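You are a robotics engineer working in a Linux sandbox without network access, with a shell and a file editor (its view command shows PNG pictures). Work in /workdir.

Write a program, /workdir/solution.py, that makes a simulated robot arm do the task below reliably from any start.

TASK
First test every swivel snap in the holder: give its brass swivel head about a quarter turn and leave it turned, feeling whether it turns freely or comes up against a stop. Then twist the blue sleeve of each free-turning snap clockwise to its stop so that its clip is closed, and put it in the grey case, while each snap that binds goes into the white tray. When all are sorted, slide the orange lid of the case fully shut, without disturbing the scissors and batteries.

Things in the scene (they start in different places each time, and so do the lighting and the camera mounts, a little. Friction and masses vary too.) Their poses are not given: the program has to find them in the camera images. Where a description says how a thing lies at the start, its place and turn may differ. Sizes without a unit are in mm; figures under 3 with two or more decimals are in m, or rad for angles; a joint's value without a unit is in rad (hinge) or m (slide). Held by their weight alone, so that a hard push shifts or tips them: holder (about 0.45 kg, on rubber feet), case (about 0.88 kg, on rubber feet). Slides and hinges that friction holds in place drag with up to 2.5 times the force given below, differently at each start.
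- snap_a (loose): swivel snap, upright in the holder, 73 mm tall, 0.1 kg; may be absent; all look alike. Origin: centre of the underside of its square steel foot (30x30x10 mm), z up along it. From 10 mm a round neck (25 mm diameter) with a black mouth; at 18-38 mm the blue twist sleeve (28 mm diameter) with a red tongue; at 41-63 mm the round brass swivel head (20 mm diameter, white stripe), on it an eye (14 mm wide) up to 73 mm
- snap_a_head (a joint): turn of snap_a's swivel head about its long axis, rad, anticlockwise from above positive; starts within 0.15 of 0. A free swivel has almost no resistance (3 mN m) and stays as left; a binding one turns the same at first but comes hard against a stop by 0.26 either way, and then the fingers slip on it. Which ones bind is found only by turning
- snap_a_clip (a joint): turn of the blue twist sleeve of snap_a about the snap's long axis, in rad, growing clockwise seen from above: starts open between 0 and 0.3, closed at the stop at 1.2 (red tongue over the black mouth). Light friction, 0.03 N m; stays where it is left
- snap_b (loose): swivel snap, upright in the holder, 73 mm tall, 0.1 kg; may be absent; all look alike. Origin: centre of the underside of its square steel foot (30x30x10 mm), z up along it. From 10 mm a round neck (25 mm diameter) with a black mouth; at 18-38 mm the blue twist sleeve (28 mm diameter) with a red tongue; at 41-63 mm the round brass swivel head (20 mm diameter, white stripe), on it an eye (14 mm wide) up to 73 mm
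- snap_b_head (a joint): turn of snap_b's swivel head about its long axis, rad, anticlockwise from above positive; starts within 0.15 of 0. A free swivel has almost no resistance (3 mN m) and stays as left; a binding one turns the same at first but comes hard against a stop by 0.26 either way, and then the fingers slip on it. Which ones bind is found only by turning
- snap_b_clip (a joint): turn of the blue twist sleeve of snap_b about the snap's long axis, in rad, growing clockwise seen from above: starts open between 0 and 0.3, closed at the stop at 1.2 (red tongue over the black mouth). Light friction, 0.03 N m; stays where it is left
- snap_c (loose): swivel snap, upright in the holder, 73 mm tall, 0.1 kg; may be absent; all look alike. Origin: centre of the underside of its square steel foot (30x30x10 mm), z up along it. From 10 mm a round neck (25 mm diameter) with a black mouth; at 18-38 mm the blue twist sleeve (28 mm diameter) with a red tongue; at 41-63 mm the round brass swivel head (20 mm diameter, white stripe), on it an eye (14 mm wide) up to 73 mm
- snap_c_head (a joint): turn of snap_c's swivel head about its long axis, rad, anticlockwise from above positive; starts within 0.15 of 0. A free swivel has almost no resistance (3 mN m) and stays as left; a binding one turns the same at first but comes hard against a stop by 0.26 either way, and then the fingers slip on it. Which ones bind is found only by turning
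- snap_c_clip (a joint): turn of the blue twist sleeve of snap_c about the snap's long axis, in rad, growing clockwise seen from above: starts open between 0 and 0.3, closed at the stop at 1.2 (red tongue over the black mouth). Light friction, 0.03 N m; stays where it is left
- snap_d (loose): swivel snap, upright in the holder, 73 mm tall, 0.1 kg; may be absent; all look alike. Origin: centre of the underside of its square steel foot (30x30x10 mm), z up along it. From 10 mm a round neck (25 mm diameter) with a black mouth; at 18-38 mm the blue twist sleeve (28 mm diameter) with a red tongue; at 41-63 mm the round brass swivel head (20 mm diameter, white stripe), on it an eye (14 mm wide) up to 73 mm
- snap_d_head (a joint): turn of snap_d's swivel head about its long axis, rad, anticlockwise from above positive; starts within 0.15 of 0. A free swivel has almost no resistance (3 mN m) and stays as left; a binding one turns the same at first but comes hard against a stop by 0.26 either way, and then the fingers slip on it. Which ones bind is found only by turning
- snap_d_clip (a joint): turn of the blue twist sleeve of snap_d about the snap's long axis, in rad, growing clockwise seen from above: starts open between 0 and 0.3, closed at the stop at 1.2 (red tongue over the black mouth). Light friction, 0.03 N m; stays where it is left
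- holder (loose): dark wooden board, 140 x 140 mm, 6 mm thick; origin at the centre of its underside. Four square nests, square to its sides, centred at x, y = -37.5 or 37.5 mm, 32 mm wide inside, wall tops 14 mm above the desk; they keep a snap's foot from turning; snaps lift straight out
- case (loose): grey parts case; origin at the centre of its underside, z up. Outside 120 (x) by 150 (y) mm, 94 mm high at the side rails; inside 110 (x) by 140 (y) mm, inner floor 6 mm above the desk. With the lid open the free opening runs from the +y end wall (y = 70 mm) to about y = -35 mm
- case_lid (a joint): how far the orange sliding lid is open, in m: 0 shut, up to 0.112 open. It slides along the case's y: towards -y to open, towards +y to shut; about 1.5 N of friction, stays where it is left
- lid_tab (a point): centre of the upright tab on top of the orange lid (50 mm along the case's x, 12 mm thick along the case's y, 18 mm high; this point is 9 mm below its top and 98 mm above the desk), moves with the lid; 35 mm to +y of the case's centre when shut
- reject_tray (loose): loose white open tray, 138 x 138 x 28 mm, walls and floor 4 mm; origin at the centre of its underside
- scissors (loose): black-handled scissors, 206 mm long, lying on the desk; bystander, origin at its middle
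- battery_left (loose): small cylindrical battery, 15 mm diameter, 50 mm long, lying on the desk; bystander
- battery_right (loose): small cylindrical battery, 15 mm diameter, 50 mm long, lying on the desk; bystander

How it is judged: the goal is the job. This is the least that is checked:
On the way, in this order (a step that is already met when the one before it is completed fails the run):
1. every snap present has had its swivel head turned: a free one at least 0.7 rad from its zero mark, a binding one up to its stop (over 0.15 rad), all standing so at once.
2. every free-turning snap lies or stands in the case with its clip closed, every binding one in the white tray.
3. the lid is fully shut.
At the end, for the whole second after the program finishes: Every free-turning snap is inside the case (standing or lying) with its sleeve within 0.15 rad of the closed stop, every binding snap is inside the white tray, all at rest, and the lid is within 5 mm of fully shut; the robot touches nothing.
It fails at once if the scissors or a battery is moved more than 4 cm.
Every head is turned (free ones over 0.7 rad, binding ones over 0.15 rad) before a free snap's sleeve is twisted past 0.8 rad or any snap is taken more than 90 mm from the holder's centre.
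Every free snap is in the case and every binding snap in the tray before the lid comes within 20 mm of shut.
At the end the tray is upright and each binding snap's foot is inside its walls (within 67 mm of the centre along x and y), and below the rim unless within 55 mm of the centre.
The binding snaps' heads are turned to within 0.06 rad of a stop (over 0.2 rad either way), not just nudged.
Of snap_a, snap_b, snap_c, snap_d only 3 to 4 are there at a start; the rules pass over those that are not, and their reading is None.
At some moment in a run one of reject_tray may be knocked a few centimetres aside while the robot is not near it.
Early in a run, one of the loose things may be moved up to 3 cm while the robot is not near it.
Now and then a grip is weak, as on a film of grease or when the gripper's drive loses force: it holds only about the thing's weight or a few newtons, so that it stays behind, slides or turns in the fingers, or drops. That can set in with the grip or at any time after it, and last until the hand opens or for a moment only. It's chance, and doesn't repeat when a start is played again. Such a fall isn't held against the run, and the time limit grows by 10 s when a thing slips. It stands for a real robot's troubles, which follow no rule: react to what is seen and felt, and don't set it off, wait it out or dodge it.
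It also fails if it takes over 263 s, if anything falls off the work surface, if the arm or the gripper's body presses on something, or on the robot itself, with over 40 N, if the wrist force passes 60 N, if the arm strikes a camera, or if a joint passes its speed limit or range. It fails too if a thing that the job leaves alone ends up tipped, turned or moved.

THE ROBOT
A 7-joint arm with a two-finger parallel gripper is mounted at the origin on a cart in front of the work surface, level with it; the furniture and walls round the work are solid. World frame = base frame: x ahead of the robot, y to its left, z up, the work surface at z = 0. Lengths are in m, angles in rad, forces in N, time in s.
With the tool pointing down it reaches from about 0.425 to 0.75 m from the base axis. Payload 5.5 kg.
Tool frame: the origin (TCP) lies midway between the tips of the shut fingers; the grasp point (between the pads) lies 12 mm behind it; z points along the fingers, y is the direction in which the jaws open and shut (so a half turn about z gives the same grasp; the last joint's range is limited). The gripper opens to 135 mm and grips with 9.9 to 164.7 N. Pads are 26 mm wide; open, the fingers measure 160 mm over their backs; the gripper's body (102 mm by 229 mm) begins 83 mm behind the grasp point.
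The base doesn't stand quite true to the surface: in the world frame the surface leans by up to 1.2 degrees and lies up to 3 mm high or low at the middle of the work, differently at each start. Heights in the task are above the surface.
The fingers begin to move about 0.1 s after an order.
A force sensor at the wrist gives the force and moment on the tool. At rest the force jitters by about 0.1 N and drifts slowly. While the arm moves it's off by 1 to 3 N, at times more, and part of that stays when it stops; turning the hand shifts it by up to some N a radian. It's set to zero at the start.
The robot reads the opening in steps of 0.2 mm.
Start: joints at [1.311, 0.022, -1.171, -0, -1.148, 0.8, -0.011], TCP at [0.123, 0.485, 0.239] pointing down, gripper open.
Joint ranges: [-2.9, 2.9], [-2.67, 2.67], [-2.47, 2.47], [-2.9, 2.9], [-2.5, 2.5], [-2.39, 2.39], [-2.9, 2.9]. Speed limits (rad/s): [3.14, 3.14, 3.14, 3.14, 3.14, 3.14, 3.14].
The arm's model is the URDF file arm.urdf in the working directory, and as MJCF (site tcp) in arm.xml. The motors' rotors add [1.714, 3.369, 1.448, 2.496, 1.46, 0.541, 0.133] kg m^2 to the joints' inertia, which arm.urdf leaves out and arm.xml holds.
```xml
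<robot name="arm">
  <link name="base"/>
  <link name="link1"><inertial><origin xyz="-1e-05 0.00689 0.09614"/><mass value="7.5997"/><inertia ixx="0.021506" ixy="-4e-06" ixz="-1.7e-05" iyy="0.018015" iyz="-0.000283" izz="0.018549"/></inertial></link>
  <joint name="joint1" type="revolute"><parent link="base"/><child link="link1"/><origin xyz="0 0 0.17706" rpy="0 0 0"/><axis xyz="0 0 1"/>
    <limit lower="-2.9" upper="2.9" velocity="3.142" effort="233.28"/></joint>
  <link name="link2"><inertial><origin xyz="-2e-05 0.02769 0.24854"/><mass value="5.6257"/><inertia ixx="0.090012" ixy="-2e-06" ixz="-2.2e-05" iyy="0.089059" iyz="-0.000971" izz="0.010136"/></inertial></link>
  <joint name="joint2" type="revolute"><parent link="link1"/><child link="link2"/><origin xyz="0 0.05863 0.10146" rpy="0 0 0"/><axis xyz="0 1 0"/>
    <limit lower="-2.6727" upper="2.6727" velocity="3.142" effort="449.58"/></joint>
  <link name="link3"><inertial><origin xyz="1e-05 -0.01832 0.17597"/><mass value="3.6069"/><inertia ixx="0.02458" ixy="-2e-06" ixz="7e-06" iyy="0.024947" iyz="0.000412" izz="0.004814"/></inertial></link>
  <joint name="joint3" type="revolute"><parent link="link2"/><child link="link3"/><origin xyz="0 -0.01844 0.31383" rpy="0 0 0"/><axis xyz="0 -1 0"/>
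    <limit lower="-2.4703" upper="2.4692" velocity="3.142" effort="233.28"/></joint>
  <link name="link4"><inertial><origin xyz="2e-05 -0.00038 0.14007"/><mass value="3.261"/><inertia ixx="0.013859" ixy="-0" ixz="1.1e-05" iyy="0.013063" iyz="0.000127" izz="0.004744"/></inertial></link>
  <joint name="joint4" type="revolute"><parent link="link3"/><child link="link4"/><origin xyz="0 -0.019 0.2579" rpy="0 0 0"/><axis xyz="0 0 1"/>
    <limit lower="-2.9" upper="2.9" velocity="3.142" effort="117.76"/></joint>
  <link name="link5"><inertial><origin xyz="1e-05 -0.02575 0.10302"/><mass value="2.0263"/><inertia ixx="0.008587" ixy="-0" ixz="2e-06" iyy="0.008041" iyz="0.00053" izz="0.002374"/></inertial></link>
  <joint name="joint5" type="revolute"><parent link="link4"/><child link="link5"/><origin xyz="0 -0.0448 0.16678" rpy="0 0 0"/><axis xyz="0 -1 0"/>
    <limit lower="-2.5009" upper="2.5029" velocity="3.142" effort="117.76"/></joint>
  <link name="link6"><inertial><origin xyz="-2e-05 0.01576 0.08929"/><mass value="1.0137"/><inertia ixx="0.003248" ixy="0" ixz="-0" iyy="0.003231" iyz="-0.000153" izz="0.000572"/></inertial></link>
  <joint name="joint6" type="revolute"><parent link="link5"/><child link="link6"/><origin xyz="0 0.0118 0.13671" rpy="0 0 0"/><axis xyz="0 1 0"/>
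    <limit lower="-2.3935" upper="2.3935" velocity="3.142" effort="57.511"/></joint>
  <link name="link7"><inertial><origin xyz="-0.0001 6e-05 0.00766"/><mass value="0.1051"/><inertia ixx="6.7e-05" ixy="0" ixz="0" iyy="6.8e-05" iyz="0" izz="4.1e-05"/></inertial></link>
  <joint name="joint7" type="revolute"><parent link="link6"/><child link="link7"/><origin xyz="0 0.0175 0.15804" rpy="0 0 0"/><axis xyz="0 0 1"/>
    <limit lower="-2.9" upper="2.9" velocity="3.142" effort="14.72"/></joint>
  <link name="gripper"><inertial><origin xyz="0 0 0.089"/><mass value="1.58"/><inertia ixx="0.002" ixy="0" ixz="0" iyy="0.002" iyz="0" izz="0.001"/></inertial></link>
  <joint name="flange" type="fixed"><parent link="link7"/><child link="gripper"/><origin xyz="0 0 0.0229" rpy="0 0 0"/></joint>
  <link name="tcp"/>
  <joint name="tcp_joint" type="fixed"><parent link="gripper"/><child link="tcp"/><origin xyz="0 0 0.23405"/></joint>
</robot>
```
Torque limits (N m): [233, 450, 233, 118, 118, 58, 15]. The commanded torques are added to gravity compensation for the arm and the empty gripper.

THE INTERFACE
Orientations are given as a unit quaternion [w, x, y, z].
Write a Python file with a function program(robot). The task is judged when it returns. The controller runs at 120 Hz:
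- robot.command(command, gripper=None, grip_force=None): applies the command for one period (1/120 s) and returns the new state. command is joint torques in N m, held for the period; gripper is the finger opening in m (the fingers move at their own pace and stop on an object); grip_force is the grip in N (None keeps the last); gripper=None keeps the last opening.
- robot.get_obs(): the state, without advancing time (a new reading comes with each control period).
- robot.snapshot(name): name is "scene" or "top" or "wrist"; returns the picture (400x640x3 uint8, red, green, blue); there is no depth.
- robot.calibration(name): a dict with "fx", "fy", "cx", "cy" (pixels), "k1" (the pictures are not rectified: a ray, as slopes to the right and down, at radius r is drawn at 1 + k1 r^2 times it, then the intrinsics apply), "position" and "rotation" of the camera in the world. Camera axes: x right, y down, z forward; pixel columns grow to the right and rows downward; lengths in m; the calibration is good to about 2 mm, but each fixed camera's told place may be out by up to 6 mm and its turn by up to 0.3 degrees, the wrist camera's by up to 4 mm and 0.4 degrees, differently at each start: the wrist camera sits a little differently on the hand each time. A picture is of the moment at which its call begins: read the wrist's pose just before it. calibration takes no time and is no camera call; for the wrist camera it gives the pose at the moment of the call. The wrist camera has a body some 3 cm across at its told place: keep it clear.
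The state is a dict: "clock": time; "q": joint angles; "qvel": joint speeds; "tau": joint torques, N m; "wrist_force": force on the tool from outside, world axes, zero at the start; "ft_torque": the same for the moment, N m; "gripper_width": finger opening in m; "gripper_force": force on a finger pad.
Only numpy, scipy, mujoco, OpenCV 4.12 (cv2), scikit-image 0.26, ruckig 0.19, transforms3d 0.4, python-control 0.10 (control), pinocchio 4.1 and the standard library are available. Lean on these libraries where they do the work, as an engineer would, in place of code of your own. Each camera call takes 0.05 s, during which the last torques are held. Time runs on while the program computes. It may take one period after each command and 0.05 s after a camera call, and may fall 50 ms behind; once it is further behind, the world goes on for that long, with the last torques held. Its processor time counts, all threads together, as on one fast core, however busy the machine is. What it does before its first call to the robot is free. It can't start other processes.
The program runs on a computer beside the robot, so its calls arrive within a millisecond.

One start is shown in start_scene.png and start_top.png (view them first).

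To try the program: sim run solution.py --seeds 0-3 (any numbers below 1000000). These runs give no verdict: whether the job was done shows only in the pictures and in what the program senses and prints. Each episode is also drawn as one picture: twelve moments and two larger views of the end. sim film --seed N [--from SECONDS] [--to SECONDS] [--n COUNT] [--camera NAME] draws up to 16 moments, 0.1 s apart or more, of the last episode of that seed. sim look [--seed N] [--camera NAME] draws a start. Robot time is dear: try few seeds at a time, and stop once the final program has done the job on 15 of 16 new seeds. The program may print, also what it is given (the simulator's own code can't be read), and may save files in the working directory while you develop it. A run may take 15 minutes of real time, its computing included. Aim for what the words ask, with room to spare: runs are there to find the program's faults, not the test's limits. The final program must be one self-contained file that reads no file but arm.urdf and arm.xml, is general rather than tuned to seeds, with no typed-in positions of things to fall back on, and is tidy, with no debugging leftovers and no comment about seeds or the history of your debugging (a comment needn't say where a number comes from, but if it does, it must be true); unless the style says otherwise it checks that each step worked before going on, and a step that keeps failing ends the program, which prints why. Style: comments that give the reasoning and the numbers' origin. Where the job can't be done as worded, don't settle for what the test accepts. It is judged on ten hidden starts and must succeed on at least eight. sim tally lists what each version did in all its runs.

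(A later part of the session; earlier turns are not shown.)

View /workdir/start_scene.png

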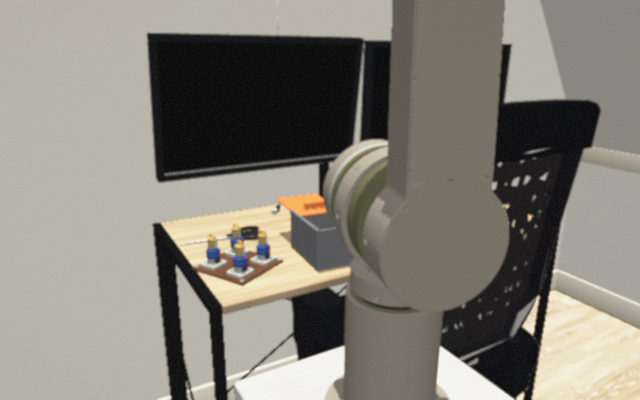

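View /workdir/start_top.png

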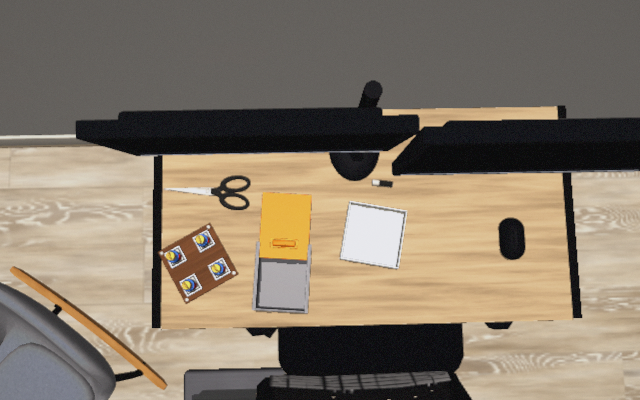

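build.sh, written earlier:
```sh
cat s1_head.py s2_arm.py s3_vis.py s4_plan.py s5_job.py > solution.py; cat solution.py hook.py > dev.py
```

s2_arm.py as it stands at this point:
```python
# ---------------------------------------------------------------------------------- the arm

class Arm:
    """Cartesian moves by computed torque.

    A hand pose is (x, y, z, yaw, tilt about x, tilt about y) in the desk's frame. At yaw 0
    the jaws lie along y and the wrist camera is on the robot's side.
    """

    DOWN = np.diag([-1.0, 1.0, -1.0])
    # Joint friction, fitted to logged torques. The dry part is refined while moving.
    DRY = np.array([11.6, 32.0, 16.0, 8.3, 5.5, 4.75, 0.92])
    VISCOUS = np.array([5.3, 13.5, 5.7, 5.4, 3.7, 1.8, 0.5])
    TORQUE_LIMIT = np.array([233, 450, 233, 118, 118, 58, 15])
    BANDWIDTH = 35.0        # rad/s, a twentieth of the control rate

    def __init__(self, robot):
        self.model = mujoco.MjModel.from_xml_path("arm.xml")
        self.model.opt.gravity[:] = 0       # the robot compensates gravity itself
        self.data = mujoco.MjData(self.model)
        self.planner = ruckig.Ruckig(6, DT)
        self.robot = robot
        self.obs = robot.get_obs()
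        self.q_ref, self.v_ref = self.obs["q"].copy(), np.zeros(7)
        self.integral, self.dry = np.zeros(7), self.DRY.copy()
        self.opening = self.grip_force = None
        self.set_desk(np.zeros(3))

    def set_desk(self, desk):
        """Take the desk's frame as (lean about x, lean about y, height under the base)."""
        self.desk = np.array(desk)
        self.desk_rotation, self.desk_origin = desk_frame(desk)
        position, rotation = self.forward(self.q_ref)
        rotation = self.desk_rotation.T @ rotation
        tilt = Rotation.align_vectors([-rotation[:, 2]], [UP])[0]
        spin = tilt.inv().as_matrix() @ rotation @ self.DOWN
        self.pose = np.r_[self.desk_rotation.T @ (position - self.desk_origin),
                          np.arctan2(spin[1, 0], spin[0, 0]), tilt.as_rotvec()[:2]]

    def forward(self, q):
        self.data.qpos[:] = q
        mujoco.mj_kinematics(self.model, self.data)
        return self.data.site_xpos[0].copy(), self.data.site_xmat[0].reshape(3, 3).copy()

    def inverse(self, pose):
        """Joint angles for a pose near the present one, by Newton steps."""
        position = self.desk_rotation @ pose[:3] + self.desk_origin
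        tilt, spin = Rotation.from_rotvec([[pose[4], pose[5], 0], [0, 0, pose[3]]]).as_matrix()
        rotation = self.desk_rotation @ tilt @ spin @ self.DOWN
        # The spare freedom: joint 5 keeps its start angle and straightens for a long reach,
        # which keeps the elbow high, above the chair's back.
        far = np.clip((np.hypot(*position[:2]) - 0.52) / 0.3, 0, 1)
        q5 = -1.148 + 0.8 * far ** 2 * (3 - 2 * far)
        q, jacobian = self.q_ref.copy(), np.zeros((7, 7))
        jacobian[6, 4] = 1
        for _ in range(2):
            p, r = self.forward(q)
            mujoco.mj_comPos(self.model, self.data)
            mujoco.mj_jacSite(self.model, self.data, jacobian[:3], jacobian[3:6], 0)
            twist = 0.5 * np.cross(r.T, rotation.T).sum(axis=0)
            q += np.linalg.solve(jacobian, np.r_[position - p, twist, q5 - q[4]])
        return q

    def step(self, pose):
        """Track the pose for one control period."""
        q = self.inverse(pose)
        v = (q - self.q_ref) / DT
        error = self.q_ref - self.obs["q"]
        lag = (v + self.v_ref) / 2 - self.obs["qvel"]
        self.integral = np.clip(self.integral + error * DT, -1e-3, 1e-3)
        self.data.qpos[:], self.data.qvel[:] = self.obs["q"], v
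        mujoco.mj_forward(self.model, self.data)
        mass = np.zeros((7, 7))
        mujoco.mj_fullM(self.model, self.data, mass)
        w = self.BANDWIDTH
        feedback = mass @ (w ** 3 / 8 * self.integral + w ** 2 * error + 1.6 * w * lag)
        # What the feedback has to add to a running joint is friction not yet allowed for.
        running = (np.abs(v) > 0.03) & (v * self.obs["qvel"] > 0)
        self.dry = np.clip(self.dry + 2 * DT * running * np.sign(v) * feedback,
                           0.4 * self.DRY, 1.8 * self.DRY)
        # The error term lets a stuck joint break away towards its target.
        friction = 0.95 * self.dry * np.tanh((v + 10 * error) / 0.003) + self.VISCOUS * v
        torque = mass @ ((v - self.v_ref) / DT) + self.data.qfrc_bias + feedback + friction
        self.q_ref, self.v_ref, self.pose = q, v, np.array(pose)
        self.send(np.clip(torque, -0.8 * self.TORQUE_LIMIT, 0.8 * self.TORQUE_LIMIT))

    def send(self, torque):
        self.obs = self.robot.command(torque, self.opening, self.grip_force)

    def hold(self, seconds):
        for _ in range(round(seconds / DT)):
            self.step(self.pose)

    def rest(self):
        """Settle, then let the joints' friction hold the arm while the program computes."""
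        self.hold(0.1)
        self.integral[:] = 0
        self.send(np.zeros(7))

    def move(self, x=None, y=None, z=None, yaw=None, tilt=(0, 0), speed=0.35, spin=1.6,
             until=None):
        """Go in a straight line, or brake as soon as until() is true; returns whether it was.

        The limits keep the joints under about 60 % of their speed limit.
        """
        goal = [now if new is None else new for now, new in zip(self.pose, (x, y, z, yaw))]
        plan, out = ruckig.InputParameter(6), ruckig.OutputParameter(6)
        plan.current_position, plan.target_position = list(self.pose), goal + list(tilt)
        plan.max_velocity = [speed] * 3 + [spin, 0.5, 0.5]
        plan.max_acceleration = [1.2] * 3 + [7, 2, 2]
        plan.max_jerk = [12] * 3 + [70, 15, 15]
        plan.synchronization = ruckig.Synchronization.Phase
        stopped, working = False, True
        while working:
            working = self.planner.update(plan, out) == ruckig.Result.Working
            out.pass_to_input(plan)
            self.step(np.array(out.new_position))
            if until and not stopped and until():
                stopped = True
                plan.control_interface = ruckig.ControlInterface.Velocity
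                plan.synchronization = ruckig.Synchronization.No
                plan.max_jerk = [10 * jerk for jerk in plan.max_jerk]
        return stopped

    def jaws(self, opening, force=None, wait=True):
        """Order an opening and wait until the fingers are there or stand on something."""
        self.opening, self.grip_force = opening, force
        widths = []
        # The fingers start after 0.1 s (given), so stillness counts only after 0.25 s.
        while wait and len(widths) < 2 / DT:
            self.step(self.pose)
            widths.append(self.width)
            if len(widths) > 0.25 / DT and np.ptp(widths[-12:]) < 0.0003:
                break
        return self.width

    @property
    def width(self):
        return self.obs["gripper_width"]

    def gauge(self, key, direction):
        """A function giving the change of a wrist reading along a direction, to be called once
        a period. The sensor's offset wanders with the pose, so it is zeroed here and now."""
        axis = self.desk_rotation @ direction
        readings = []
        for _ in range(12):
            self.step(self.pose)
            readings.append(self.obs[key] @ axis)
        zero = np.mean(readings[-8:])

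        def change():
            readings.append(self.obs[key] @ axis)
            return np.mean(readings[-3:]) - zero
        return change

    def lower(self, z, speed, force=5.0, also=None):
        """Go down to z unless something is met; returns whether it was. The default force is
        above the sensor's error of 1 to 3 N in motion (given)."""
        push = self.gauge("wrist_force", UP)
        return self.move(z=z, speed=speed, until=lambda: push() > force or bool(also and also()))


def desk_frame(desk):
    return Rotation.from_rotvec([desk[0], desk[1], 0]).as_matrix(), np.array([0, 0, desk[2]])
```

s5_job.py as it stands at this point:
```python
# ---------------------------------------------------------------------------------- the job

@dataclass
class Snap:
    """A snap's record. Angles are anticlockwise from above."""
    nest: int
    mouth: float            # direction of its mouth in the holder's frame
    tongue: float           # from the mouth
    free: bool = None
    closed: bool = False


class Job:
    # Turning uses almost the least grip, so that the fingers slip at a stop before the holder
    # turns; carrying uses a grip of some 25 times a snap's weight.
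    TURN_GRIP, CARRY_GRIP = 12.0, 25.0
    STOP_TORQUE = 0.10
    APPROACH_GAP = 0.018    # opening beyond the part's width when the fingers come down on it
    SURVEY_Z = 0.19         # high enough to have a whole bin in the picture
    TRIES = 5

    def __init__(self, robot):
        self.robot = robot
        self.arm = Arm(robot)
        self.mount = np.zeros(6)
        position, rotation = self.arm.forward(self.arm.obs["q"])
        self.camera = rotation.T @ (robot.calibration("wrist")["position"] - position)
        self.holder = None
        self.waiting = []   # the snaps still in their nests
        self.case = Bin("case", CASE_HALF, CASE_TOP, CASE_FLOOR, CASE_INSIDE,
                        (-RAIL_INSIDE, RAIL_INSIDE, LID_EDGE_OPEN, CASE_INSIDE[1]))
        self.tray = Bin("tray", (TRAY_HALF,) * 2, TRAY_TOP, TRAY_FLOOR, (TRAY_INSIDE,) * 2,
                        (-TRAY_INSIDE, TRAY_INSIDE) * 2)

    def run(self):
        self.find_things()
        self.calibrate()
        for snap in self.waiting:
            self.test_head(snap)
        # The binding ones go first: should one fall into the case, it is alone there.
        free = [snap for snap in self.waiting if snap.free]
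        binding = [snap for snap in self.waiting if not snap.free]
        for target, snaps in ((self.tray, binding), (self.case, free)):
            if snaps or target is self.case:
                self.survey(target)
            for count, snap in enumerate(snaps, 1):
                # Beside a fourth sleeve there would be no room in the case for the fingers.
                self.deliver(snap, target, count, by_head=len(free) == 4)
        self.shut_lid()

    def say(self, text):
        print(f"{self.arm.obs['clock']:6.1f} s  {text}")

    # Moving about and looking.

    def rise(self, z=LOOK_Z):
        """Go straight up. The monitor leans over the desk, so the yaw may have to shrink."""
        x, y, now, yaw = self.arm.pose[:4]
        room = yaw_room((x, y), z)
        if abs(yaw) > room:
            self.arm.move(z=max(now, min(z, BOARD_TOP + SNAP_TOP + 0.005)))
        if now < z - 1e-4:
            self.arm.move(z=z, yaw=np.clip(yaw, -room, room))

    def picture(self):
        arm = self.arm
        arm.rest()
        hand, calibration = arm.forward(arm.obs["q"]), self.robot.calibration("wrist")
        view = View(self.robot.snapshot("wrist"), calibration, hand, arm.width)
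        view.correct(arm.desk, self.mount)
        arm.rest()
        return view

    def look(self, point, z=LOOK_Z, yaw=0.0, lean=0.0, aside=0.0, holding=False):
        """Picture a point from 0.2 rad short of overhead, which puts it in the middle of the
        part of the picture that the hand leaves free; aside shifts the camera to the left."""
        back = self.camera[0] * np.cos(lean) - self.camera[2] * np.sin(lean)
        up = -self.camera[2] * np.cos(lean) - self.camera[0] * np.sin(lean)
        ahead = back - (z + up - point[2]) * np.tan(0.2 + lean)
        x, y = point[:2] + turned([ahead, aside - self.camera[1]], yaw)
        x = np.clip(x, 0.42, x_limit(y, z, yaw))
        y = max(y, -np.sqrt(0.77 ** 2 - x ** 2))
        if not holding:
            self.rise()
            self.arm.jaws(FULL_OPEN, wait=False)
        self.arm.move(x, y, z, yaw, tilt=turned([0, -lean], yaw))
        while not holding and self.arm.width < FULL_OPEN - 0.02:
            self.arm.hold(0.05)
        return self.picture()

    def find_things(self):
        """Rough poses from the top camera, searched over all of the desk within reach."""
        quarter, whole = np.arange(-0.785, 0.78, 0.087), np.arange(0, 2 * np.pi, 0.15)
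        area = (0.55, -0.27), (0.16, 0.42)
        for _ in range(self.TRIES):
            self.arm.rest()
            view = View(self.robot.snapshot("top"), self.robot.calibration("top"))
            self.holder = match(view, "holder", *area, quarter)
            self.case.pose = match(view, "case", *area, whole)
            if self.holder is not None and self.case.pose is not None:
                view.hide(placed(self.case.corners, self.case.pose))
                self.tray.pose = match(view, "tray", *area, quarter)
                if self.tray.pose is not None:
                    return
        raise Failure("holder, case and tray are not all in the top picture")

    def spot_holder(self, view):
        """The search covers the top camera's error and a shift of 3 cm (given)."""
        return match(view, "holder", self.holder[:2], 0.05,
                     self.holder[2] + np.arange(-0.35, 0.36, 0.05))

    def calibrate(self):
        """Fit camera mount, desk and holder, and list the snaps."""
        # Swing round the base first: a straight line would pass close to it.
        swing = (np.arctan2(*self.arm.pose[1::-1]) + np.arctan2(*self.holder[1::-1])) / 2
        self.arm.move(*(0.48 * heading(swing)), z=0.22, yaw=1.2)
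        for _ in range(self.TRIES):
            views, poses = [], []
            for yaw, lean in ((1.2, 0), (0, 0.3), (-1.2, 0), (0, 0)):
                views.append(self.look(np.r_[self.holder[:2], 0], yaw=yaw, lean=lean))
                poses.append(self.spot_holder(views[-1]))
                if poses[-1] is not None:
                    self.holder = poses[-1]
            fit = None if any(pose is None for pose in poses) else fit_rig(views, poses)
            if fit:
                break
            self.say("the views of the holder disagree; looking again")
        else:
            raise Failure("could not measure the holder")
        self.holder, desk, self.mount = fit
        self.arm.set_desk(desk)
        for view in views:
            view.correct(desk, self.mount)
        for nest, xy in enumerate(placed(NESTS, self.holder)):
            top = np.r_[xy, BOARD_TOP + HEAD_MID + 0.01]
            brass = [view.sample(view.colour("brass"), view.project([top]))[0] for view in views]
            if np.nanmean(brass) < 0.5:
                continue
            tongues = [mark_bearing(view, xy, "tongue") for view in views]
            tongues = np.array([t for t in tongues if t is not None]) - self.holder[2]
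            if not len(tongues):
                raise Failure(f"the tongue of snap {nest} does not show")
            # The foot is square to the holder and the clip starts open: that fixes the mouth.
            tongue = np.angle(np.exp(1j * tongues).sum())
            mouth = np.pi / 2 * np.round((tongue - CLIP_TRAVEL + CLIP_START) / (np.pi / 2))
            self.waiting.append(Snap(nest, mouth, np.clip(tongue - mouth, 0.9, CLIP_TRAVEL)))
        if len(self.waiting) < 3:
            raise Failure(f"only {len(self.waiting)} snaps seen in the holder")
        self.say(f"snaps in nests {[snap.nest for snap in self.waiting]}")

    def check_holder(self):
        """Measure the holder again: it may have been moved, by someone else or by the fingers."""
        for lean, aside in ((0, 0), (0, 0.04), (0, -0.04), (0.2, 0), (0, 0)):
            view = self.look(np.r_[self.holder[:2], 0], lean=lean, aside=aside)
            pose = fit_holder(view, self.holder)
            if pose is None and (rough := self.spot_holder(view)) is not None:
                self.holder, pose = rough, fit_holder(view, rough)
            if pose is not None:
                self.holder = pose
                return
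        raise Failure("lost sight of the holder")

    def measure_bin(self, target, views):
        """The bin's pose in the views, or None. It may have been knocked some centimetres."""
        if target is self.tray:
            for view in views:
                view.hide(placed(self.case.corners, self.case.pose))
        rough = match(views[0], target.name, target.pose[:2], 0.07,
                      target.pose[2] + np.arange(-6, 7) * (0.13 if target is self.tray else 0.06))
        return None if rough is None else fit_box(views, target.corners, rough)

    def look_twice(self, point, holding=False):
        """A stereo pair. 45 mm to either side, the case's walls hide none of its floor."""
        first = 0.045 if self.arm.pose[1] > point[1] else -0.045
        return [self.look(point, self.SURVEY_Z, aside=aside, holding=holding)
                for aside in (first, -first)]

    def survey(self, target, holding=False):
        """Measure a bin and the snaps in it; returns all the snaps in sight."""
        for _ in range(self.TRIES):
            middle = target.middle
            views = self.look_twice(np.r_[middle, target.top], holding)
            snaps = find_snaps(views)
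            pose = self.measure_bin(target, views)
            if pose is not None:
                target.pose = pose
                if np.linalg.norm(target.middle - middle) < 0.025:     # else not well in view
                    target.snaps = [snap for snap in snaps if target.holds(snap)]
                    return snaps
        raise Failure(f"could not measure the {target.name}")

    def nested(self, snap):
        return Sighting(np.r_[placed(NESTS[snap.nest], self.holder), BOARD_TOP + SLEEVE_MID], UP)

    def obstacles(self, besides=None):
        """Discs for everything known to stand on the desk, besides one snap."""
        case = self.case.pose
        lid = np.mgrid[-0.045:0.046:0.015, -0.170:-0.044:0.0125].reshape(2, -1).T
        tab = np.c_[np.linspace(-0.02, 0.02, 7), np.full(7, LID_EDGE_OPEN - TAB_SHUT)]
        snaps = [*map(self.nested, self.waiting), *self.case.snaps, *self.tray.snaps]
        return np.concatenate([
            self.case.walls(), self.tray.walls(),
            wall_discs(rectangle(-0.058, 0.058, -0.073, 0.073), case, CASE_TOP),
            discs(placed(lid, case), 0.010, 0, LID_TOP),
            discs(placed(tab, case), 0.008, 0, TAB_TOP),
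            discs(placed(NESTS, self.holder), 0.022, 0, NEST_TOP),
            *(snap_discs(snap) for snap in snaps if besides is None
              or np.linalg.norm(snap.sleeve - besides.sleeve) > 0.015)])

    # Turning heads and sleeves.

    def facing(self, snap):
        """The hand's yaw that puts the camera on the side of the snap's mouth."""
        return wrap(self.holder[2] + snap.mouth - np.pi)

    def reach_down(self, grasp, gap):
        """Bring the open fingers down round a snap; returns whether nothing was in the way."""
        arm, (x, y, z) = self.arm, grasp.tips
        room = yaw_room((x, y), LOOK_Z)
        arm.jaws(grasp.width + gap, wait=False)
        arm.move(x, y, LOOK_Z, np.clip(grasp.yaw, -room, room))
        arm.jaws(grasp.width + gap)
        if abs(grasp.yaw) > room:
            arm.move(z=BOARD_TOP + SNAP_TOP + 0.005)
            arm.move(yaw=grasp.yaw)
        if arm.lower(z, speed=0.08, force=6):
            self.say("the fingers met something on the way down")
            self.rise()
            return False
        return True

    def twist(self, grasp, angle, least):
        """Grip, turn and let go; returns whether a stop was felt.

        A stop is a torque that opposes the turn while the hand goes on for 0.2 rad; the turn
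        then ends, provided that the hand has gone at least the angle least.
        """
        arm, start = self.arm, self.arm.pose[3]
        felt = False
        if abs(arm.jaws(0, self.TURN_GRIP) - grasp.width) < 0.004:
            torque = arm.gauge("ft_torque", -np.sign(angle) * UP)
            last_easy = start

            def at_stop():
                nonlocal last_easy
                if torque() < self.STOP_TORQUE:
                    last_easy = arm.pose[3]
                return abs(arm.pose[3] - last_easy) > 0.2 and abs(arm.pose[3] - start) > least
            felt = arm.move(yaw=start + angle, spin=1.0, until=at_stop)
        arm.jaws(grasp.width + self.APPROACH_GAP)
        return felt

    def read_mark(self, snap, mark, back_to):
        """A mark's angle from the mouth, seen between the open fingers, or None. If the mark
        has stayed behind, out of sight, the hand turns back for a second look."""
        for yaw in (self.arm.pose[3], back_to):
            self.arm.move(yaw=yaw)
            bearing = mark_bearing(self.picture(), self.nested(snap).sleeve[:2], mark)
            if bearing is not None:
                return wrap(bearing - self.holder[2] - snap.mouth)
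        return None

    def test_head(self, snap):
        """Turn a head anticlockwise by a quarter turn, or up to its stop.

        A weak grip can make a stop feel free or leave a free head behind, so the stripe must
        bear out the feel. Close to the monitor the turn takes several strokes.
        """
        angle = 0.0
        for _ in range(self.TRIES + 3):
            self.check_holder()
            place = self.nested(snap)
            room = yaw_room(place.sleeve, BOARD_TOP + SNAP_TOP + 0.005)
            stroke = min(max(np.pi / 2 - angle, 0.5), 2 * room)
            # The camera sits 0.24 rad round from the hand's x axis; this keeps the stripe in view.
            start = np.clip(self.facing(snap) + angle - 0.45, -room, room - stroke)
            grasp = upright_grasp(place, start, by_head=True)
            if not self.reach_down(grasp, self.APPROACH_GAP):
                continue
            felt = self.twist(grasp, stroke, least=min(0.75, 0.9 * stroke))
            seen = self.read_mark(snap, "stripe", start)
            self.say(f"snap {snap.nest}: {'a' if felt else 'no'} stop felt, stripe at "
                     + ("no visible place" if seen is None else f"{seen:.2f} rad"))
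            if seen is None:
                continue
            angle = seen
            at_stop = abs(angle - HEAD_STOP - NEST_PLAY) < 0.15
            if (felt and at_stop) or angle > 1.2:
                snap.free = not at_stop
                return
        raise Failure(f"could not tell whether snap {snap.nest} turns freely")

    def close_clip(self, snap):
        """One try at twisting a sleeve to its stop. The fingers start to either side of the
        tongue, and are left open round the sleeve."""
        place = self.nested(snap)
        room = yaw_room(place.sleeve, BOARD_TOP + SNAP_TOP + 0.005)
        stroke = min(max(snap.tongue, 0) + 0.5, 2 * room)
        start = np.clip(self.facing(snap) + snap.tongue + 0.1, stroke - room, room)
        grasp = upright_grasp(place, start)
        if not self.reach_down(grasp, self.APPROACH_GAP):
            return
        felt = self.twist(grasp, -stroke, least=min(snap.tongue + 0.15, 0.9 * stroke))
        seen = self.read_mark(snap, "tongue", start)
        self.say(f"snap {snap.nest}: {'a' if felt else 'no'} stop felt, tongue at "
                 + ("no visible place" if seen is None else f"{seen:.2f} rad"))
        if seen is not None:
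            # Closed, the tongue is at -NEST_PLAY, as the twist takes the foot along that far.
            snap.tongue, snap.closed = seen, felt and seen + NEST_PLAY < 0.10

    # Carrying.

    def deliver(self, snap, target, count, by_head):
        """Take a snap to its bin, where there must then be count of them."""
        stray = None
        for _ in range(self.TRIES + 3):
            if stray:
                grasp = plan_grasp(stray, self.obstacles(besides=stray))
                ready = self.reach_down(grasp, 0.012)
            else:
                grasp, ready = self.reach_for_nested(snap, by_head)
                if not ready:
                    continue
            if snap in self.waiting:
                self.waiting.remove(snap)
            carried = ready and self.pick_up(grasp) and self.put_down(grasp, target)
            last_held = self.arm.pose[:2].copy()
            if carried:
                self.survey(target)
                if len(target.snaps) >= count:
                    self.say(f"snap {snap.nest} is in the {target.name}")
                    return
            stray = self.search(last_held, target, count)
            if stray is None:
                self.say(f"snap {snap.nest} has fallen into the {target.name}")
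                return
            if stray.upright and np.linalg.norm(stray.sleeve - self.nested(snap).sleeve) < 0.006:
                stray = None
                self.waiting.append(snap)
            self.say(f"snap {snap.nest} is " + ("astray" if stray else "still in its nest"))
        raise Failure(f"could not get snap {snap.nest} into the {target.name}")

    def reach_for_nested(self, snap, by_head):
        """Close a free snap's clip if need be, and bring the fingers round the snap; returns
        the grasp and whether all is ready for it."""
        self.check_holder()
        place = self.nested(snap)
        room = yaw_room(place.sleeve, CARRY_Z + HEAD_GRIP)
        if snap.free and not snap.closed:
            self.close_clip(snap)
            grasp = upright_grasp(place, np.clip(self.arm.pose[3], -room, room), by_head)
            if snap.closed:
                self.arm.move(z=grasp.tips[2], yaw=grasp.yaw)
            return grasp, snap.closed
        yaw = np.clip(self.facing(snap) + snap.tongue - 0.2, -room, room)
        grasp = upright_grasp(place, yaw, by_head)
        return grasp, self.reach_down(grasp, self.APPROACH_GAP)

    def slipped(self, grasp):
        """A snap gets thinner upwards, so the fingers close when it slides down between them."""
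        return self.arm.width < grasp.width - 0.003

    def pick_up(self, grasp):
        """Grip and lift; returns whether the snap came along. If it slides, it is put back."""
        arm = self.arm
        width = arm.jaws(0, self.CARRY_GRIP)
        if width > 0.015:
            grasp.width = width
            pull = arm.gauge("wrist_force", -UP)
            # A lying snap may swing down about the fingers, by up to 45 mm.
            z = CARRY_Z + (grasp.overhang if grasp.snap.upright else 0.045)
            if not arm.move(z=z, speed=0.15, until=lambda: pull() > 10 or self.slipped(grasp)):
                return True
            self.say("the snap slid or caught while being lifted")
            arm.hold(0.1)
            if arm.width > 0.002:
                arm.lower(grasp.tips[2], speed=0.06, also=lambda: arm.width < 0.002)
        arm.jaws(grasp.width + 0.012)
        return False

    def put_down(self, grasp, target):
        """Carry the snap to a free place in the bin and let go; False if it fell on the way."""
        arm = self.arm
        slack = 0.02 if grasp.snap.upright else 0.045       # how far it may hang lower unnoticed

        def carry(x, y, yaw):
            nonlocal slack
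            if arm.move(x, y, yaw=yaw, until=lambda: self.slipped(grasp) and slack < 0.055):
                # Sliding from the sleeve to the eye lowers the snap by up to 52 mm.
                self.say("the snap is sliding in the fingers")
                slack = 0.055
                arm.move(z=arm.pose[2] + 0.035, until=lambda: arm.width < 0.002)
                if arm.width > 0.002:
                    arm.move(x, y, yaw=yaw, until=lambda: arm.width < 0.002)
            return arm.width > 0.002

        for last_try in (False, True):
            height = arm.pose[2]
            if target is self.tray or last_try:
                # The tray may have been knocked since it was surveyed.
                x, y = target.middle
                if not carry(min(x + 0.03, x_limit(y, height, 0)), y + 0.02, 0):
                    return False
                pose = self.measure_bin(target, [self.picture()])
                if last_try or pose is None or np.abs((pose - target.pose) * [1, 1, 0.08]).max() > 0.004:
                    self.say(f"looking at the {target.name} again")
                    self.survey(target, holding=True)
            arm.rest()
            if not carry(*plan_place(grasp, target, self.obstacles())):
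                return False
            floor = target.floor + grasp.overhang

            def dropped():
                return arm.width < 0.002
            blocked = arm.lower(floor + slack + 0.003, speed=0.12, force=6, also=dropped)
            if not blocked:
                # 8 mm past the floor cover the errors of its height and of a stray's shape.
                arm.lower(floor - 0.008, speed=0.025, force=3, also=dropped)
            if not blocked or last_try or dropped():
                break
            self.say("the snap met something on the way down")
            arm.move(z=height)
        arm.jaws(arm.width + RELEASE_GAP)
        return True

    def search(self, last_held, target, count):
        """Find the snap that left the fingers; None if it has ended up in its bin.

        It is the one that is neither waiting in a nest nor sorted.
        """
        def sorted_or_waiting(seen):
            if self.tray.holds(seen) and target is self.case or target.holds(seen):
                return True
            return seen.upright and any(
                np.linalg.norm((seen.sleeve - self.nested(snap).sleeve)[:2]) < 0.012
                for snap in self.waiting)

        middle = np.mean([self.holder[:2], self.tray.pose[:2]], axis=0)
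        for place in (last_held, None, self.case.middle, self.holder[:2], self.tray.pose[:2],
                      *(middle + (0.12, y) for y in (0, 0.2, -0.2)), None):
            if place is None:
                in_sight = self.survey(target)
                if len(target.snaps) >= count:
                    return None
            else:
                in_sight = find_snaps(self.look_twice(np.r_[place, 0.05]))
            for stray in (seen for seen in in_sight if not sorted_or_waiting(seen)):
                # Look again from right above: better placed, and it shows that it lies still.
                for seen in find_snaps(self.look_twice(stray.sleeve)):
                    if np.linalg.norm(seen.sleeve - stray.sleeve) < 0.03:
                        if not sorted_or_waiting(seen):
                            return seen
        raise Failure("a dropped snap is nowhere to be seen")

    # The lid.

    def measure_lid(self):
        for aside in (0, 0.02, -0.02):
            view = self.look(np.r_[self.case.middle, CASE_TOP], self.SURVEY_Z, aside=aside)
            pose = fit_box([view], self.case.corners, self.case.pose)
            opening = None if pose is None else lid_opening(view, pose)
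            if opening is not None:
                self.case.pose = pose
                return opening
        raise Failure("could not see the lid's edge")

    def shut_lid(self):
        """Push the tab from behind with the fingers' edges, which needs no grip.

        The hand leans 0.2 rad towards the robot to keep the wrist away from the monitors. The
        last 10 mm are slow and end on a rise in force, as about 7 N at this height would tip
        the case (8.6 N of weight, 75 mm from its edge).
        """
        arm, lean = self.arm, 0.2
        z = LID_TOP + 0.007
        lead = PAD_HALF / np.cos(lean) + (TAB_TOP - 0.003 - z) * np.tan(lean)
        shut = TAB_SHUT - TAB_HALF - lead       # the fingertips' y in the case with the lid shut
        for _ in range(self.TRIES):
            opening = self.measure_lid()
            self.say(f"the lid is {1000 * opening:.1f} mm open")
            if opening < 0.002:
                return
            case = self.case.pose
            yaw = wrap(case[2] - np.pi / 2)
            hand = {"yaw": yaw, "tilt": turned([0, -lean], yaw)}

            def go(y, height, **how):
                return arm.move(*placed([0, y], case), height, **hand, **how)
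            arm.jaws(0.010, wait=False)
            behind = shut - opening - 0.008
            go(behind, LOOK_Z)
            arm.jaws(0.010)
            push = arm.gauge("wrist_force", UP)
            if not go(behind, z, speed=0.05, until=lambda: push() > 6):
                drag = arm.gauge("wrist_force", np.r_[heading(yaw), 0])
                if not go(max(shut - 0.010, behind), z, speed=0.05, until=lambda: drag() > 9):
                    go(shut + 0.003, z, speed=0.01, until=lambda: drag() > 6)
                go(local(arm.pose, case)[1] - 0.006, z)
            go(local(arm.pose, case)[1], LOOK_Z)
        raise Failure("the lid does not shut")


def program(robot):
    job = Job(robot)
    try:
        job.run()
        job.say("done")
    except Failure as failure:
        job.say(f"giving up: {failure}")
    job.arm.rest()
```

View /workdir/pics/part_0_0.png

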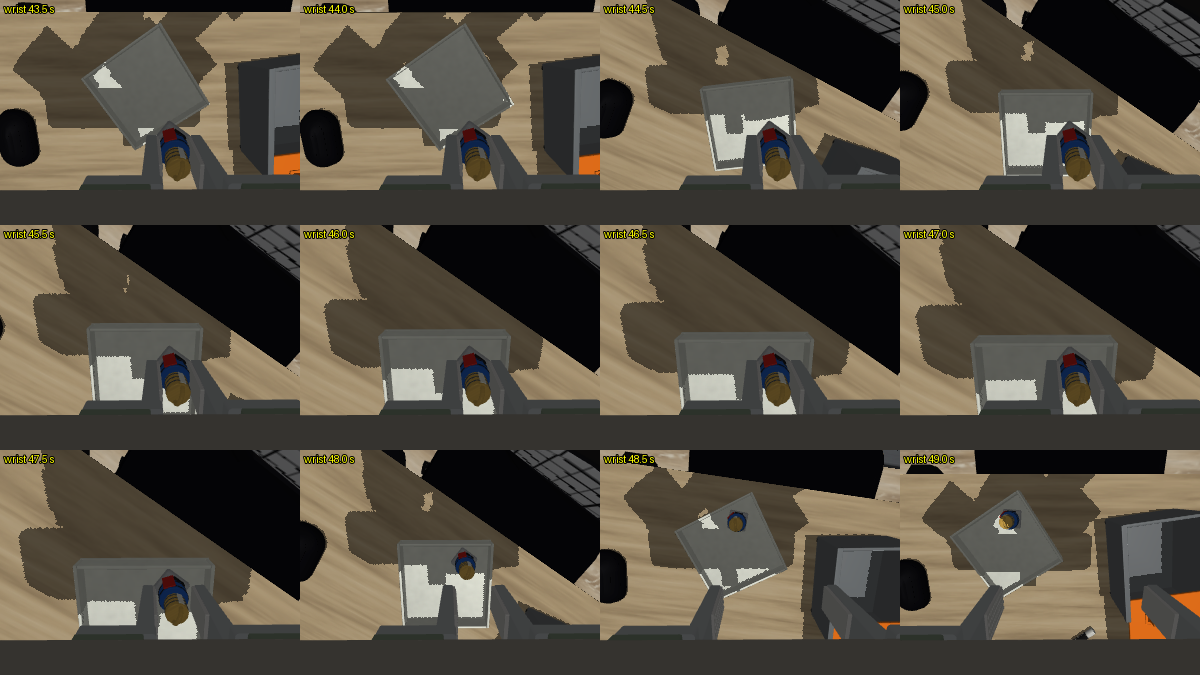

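```bash
cd /workdir; cat > ed.py <<'E'
def rep(f,*pairs):
    s=open(f).read()
    for a,b in zip(pairs[::2],pairs[1::2]):
        if isinstance(a,tuple):
            i=s.index(a[0]);j=s.index(a[1],i);s=s[:i]+b+s[j:]
        else:
            assert s.count(a)==1,(f,a,s.count(a));s=s.replace(a,b)
    open(f,'w').write(s)
E
python3 - <<'E'
from ed import rep
rep('s2_arm.py',
'''        w = self.BANDWIDTH
        feedback = mass @ (w''','''        # With the links' full inertia in the gains, the joints chatter at long reach.
        gain = 0.35 * mass + 0.65 * np.diag(self.model.dof_armature)
        w = self.BANDWIDTH
        feedback = gain @ (w''',
'''                plan.max_jerk = [10 * jerk for jerk in plan.max_jerk]
''','''                if speed < 0.1:             # a slow move is feeling its way: stop at once
                    plan.max_acceleration, plan.max_jerk = [5] * 3 + [30] * 3, [600] * 3 + [3000] * 3
''',
"return np.mean(readings[-3:]) - zero","return np.mean(readings[-2:]) - zero")
rep('s5_job.py',
("    # Turning uses","    APPROACH_GAP"),'''    # Turning uses the least grip, as 0.3 N m at a stop already turns the holder (measured).
    # Carrying uses 20 times a snap's weight; in a collision it slips well below the 60 N limit.
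    TURN_GRIP, CARRY_GRIP = 10.0, 20.0
''',
("    def twist(","    def read_mark"),'''    def twist(self, grasp, legs, stop_torque):
        """Grip, turn through legs of (angle, whether the stop may lie in it) and let go; returns
        whether a stop was felt. The hand is slow where a stop may be, and halts at it."""
        arm, felt = self.arm, False
        if abs(arm.jaws(0, self.TURN_GRIP) - grasp.width) < 0.004:
            torque = arm.gauge("ft_torque", -np.sign(sum(angle for angle, _ in legs)) * UP)
            for angle, slow in legs:
                if arm.move(yaw=arm.pose[3] + angle, speed=0.01, spin=0.35 if slow else 1.0,
                            until=lambda: torque() > stop_torque):
                    # A real stop still presses against the fingers once they stand.
                    held = [arm.step(arm.pose) or torque() for _ in range(12)]
                    felt = np.median(held) > 0.6 * stop_torque
                    break
        arm.jaws(grasp.width + self.APPROACH_GAP)
        return felt

''',
"            felt = self.twist(grasp, stroke, least=min(0.75, 0.9 * stroke))\n",
'''            # A stop comes within 0.15 + 0.26 rad and the nest's play. It takes about 0.18 N m
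            # to slip on it, while the sensor wanders by 0.04 N m a radian (both measured).
            slow = np.clip(0.65 - angle, 0, stroke)
            felt = self.twist(grasp, [(slow, True), (stroke - slow, False)], stop_torque=0.09)
''',
"        felt = self.twist(grasp, -stroke, least=min(snap.tongue + 0.15, 0.9 * stroke))\n",
'''        # The sleeve drags with up to 0.075 N m (given), to which the sensor's wander adds.
        fast = np.clip(snap.tongue - 0.1, 0, stroke)
        felt = self.twist(grasp, [(-fast, False), (fast - stroke, True)], stop_torque=0.14)
''',
"felt and seen + NEST_PLAY < 0.10","seen + NEST_PLAY < (0.10 if felt else 0.05)",
"arm.lower(z, speed=0.08, force=6)","arm.lower(z, speed=0.06)",
"slack = 0.02 if grasp.snap.upright else 0.045       # how far it may hang lower unnoticed","# How much lower it may hang unnoticed: the length of sleeve in the fingers, or a swing.\n        slack = SLEEVE_TOP - SLEEVE_GRIP if grasp.snap.upright else 0.045",
"speed=0.12, force=6, also","speed=0.07, also",
"speed=0.025, force=3,","speed=0.02, force=3,",
("    def shut_lid","def program"),'''    def shut_lid(self):
        """Push the tab from behind with the fingers' edges, which needs no grip.

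        The hand leans 0.2 rad towards the robot to keep the wrist away from the monitors. The
        case slides at little more than the lid's drag (4.3 N measured against up to 3.75 N), so
        the fingers sink as they push: rubbing down the tab, they press the case on to the desk.
        """
        arm, lean = self.arm, 0.2
        high, low = LID_TOP + 0.010, LID_TOP + 0.0035

        def tips(opening, z):
            """The fingertips' y in the case when the fingers touch the tab's rounded top edge."""
            lead = PAD_HALF / np.cos(lean) + (TAB_TOP - 0.003 - z) * np.tan(lean)
            return TAB_SHUT - opening - TAB_HALF - lead

        def go(y, z, **how):
            return arm.move(*placed([0, y], self.case.pose), z, yaw,
                            tilt=turned([0, -lean], yaw), **how)

        for attempt in range(self.TRIES):
            opening = self.measure_lid()
            self.say(f"the lid is {1000 * opening:.1f} mm open")
            if opening < 0.0025:            # half of what is allowed; a shut lid reads about 1 mm
                return
            yaw = wrap(self.case.pose[2] - np.pi / 2)
            behind = tips(opening, high) - 0.008
            arm.jaws(0.010, wait=False)
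            go(behind, LOOK_Z)
            arm.jaws(0.010)
            push = arm.gauge("wrist_force", UP)
            if not go(behind, high, speed=0.04, until=lambda: push() > 5):
                drag = arm.gauge("wrist_force", np.r_[heading(yaw), 0])
                # The push ends a millimetre past the stop, or before it would tip the case.
                go(tips(-0.001 * (attempt + 1), low), low, speed=0.03, until=lambda: drag() > 8)
                go(local(arm.pose, self.case.pose)[1] - 0.006, arm.pose[2])
            go(local(arm.pose, self.case.pose)[1], LOOK_Z)
        raise Failure("the lid does not shut")


''')
E
sh build.sh; time sim run dev.py --seeds 4,17,23
```

```text
seed 4: ran (8.83 s, 0.71 s of it while the program computed)
  peaks (forces smoothed over 0.04 s; joint_speed as a share of its limit): {'wrist_N': 2.55, 'joint_speed': 0.51}
  printed:
       7.3 s  giving up: the tongue of snap 2 does not show
    holder [0.5012 0.0131 0.1148] case [ 0.466 -0.146  1.65 ] tray [ 0.582 -0.374 -0.35 ] desk [-0.0056  0.0102  0.0098] mount [-0.0013  0.0003 -0.0037  0.0019 -0.0003 -0.0005] fr [1.03 1.04 1.06 1.02 1.   1.06 1.07]
    d/run_512941.pkl
seed 17: ran (95.48 s, 0.89 s of it while the program computed)
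  peaks (forces smoothed over 0.04 s; joint_speed as a share of its limit): {'wrist_N': 10.67, 'joint_speed': 0.54}
  printed:
       7.4 s  snaps in nests [0, 1, 3]
      13.1 s  snap 0: a stop felt, stripe at 0.33 rad
      21.3 s  snap 1: no stop felt, stripe at 1.58 rad
      30.2 s  snap 3: no stop felt, stripe at 1.54 rad
      50.3 s  snap 0 is in the tray
      60.5 s  snap 1: a stop felt, tongue at -0.04 rad
      68.8 s  snap 1 is in the case
      77.1 s  snap 3: a stop felt, tongue at -0.04 rad
      85.3 s  snap 3 is in the case
      86.1 s  the lid is 106.4 mm open
      94.1 s  the lid is 2.3 mm open
      94.1 s  done
    holder [ 0.4996 -0.012   0.2815] case [ 0.4852 -0.1915  1.4803] tray [ 0.5459 -0.4604  0.076 ] desk [ 0.0152 -0.0039  0.0037] mount [-0.0035  0.0008  0.0018  0.0018 -0.0025 -0.0017] fr [1.04 1.03 1.08 1.03 1.5  1.01 1.05]
    d/run_779847.pkl
seed 23: ran (8.9 s, 0.72 s of it while the program computed)
  peaks (forces smoothed over 0.04 s; joint_speed as a share of its limit): {'wrist_N': 2.56, 'joint_speed': 0.51}
  printed:
       7.4 s  giving up: the tongue of snap 2 does not show
    holder [ 0.5389 -0.0043  0.0957] case [ 0.466 -0.178  1.65 ] tray [ 0.478 -0.366  0.346] desk [-0.0091 -0.0056 -0.0019] mount [-0.0004  0.0005  0.0024  0.0046 -0.0046 -0.0011] fr [1.03 1.06 1.06 1.01 1.03 1.06 1.07]
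    d/run_022366.pkl
seed 4 drawn, picture: /workdir/pics/film_6_4.png
seed 17 drawn, picture: /workdir/pics/film_6_17.png
seed 23 drawn, picture: /workdir/pics/film_6_23.png
3 run

real	4m54.002s
user	0m0.041s
sys	0m0.005s
```

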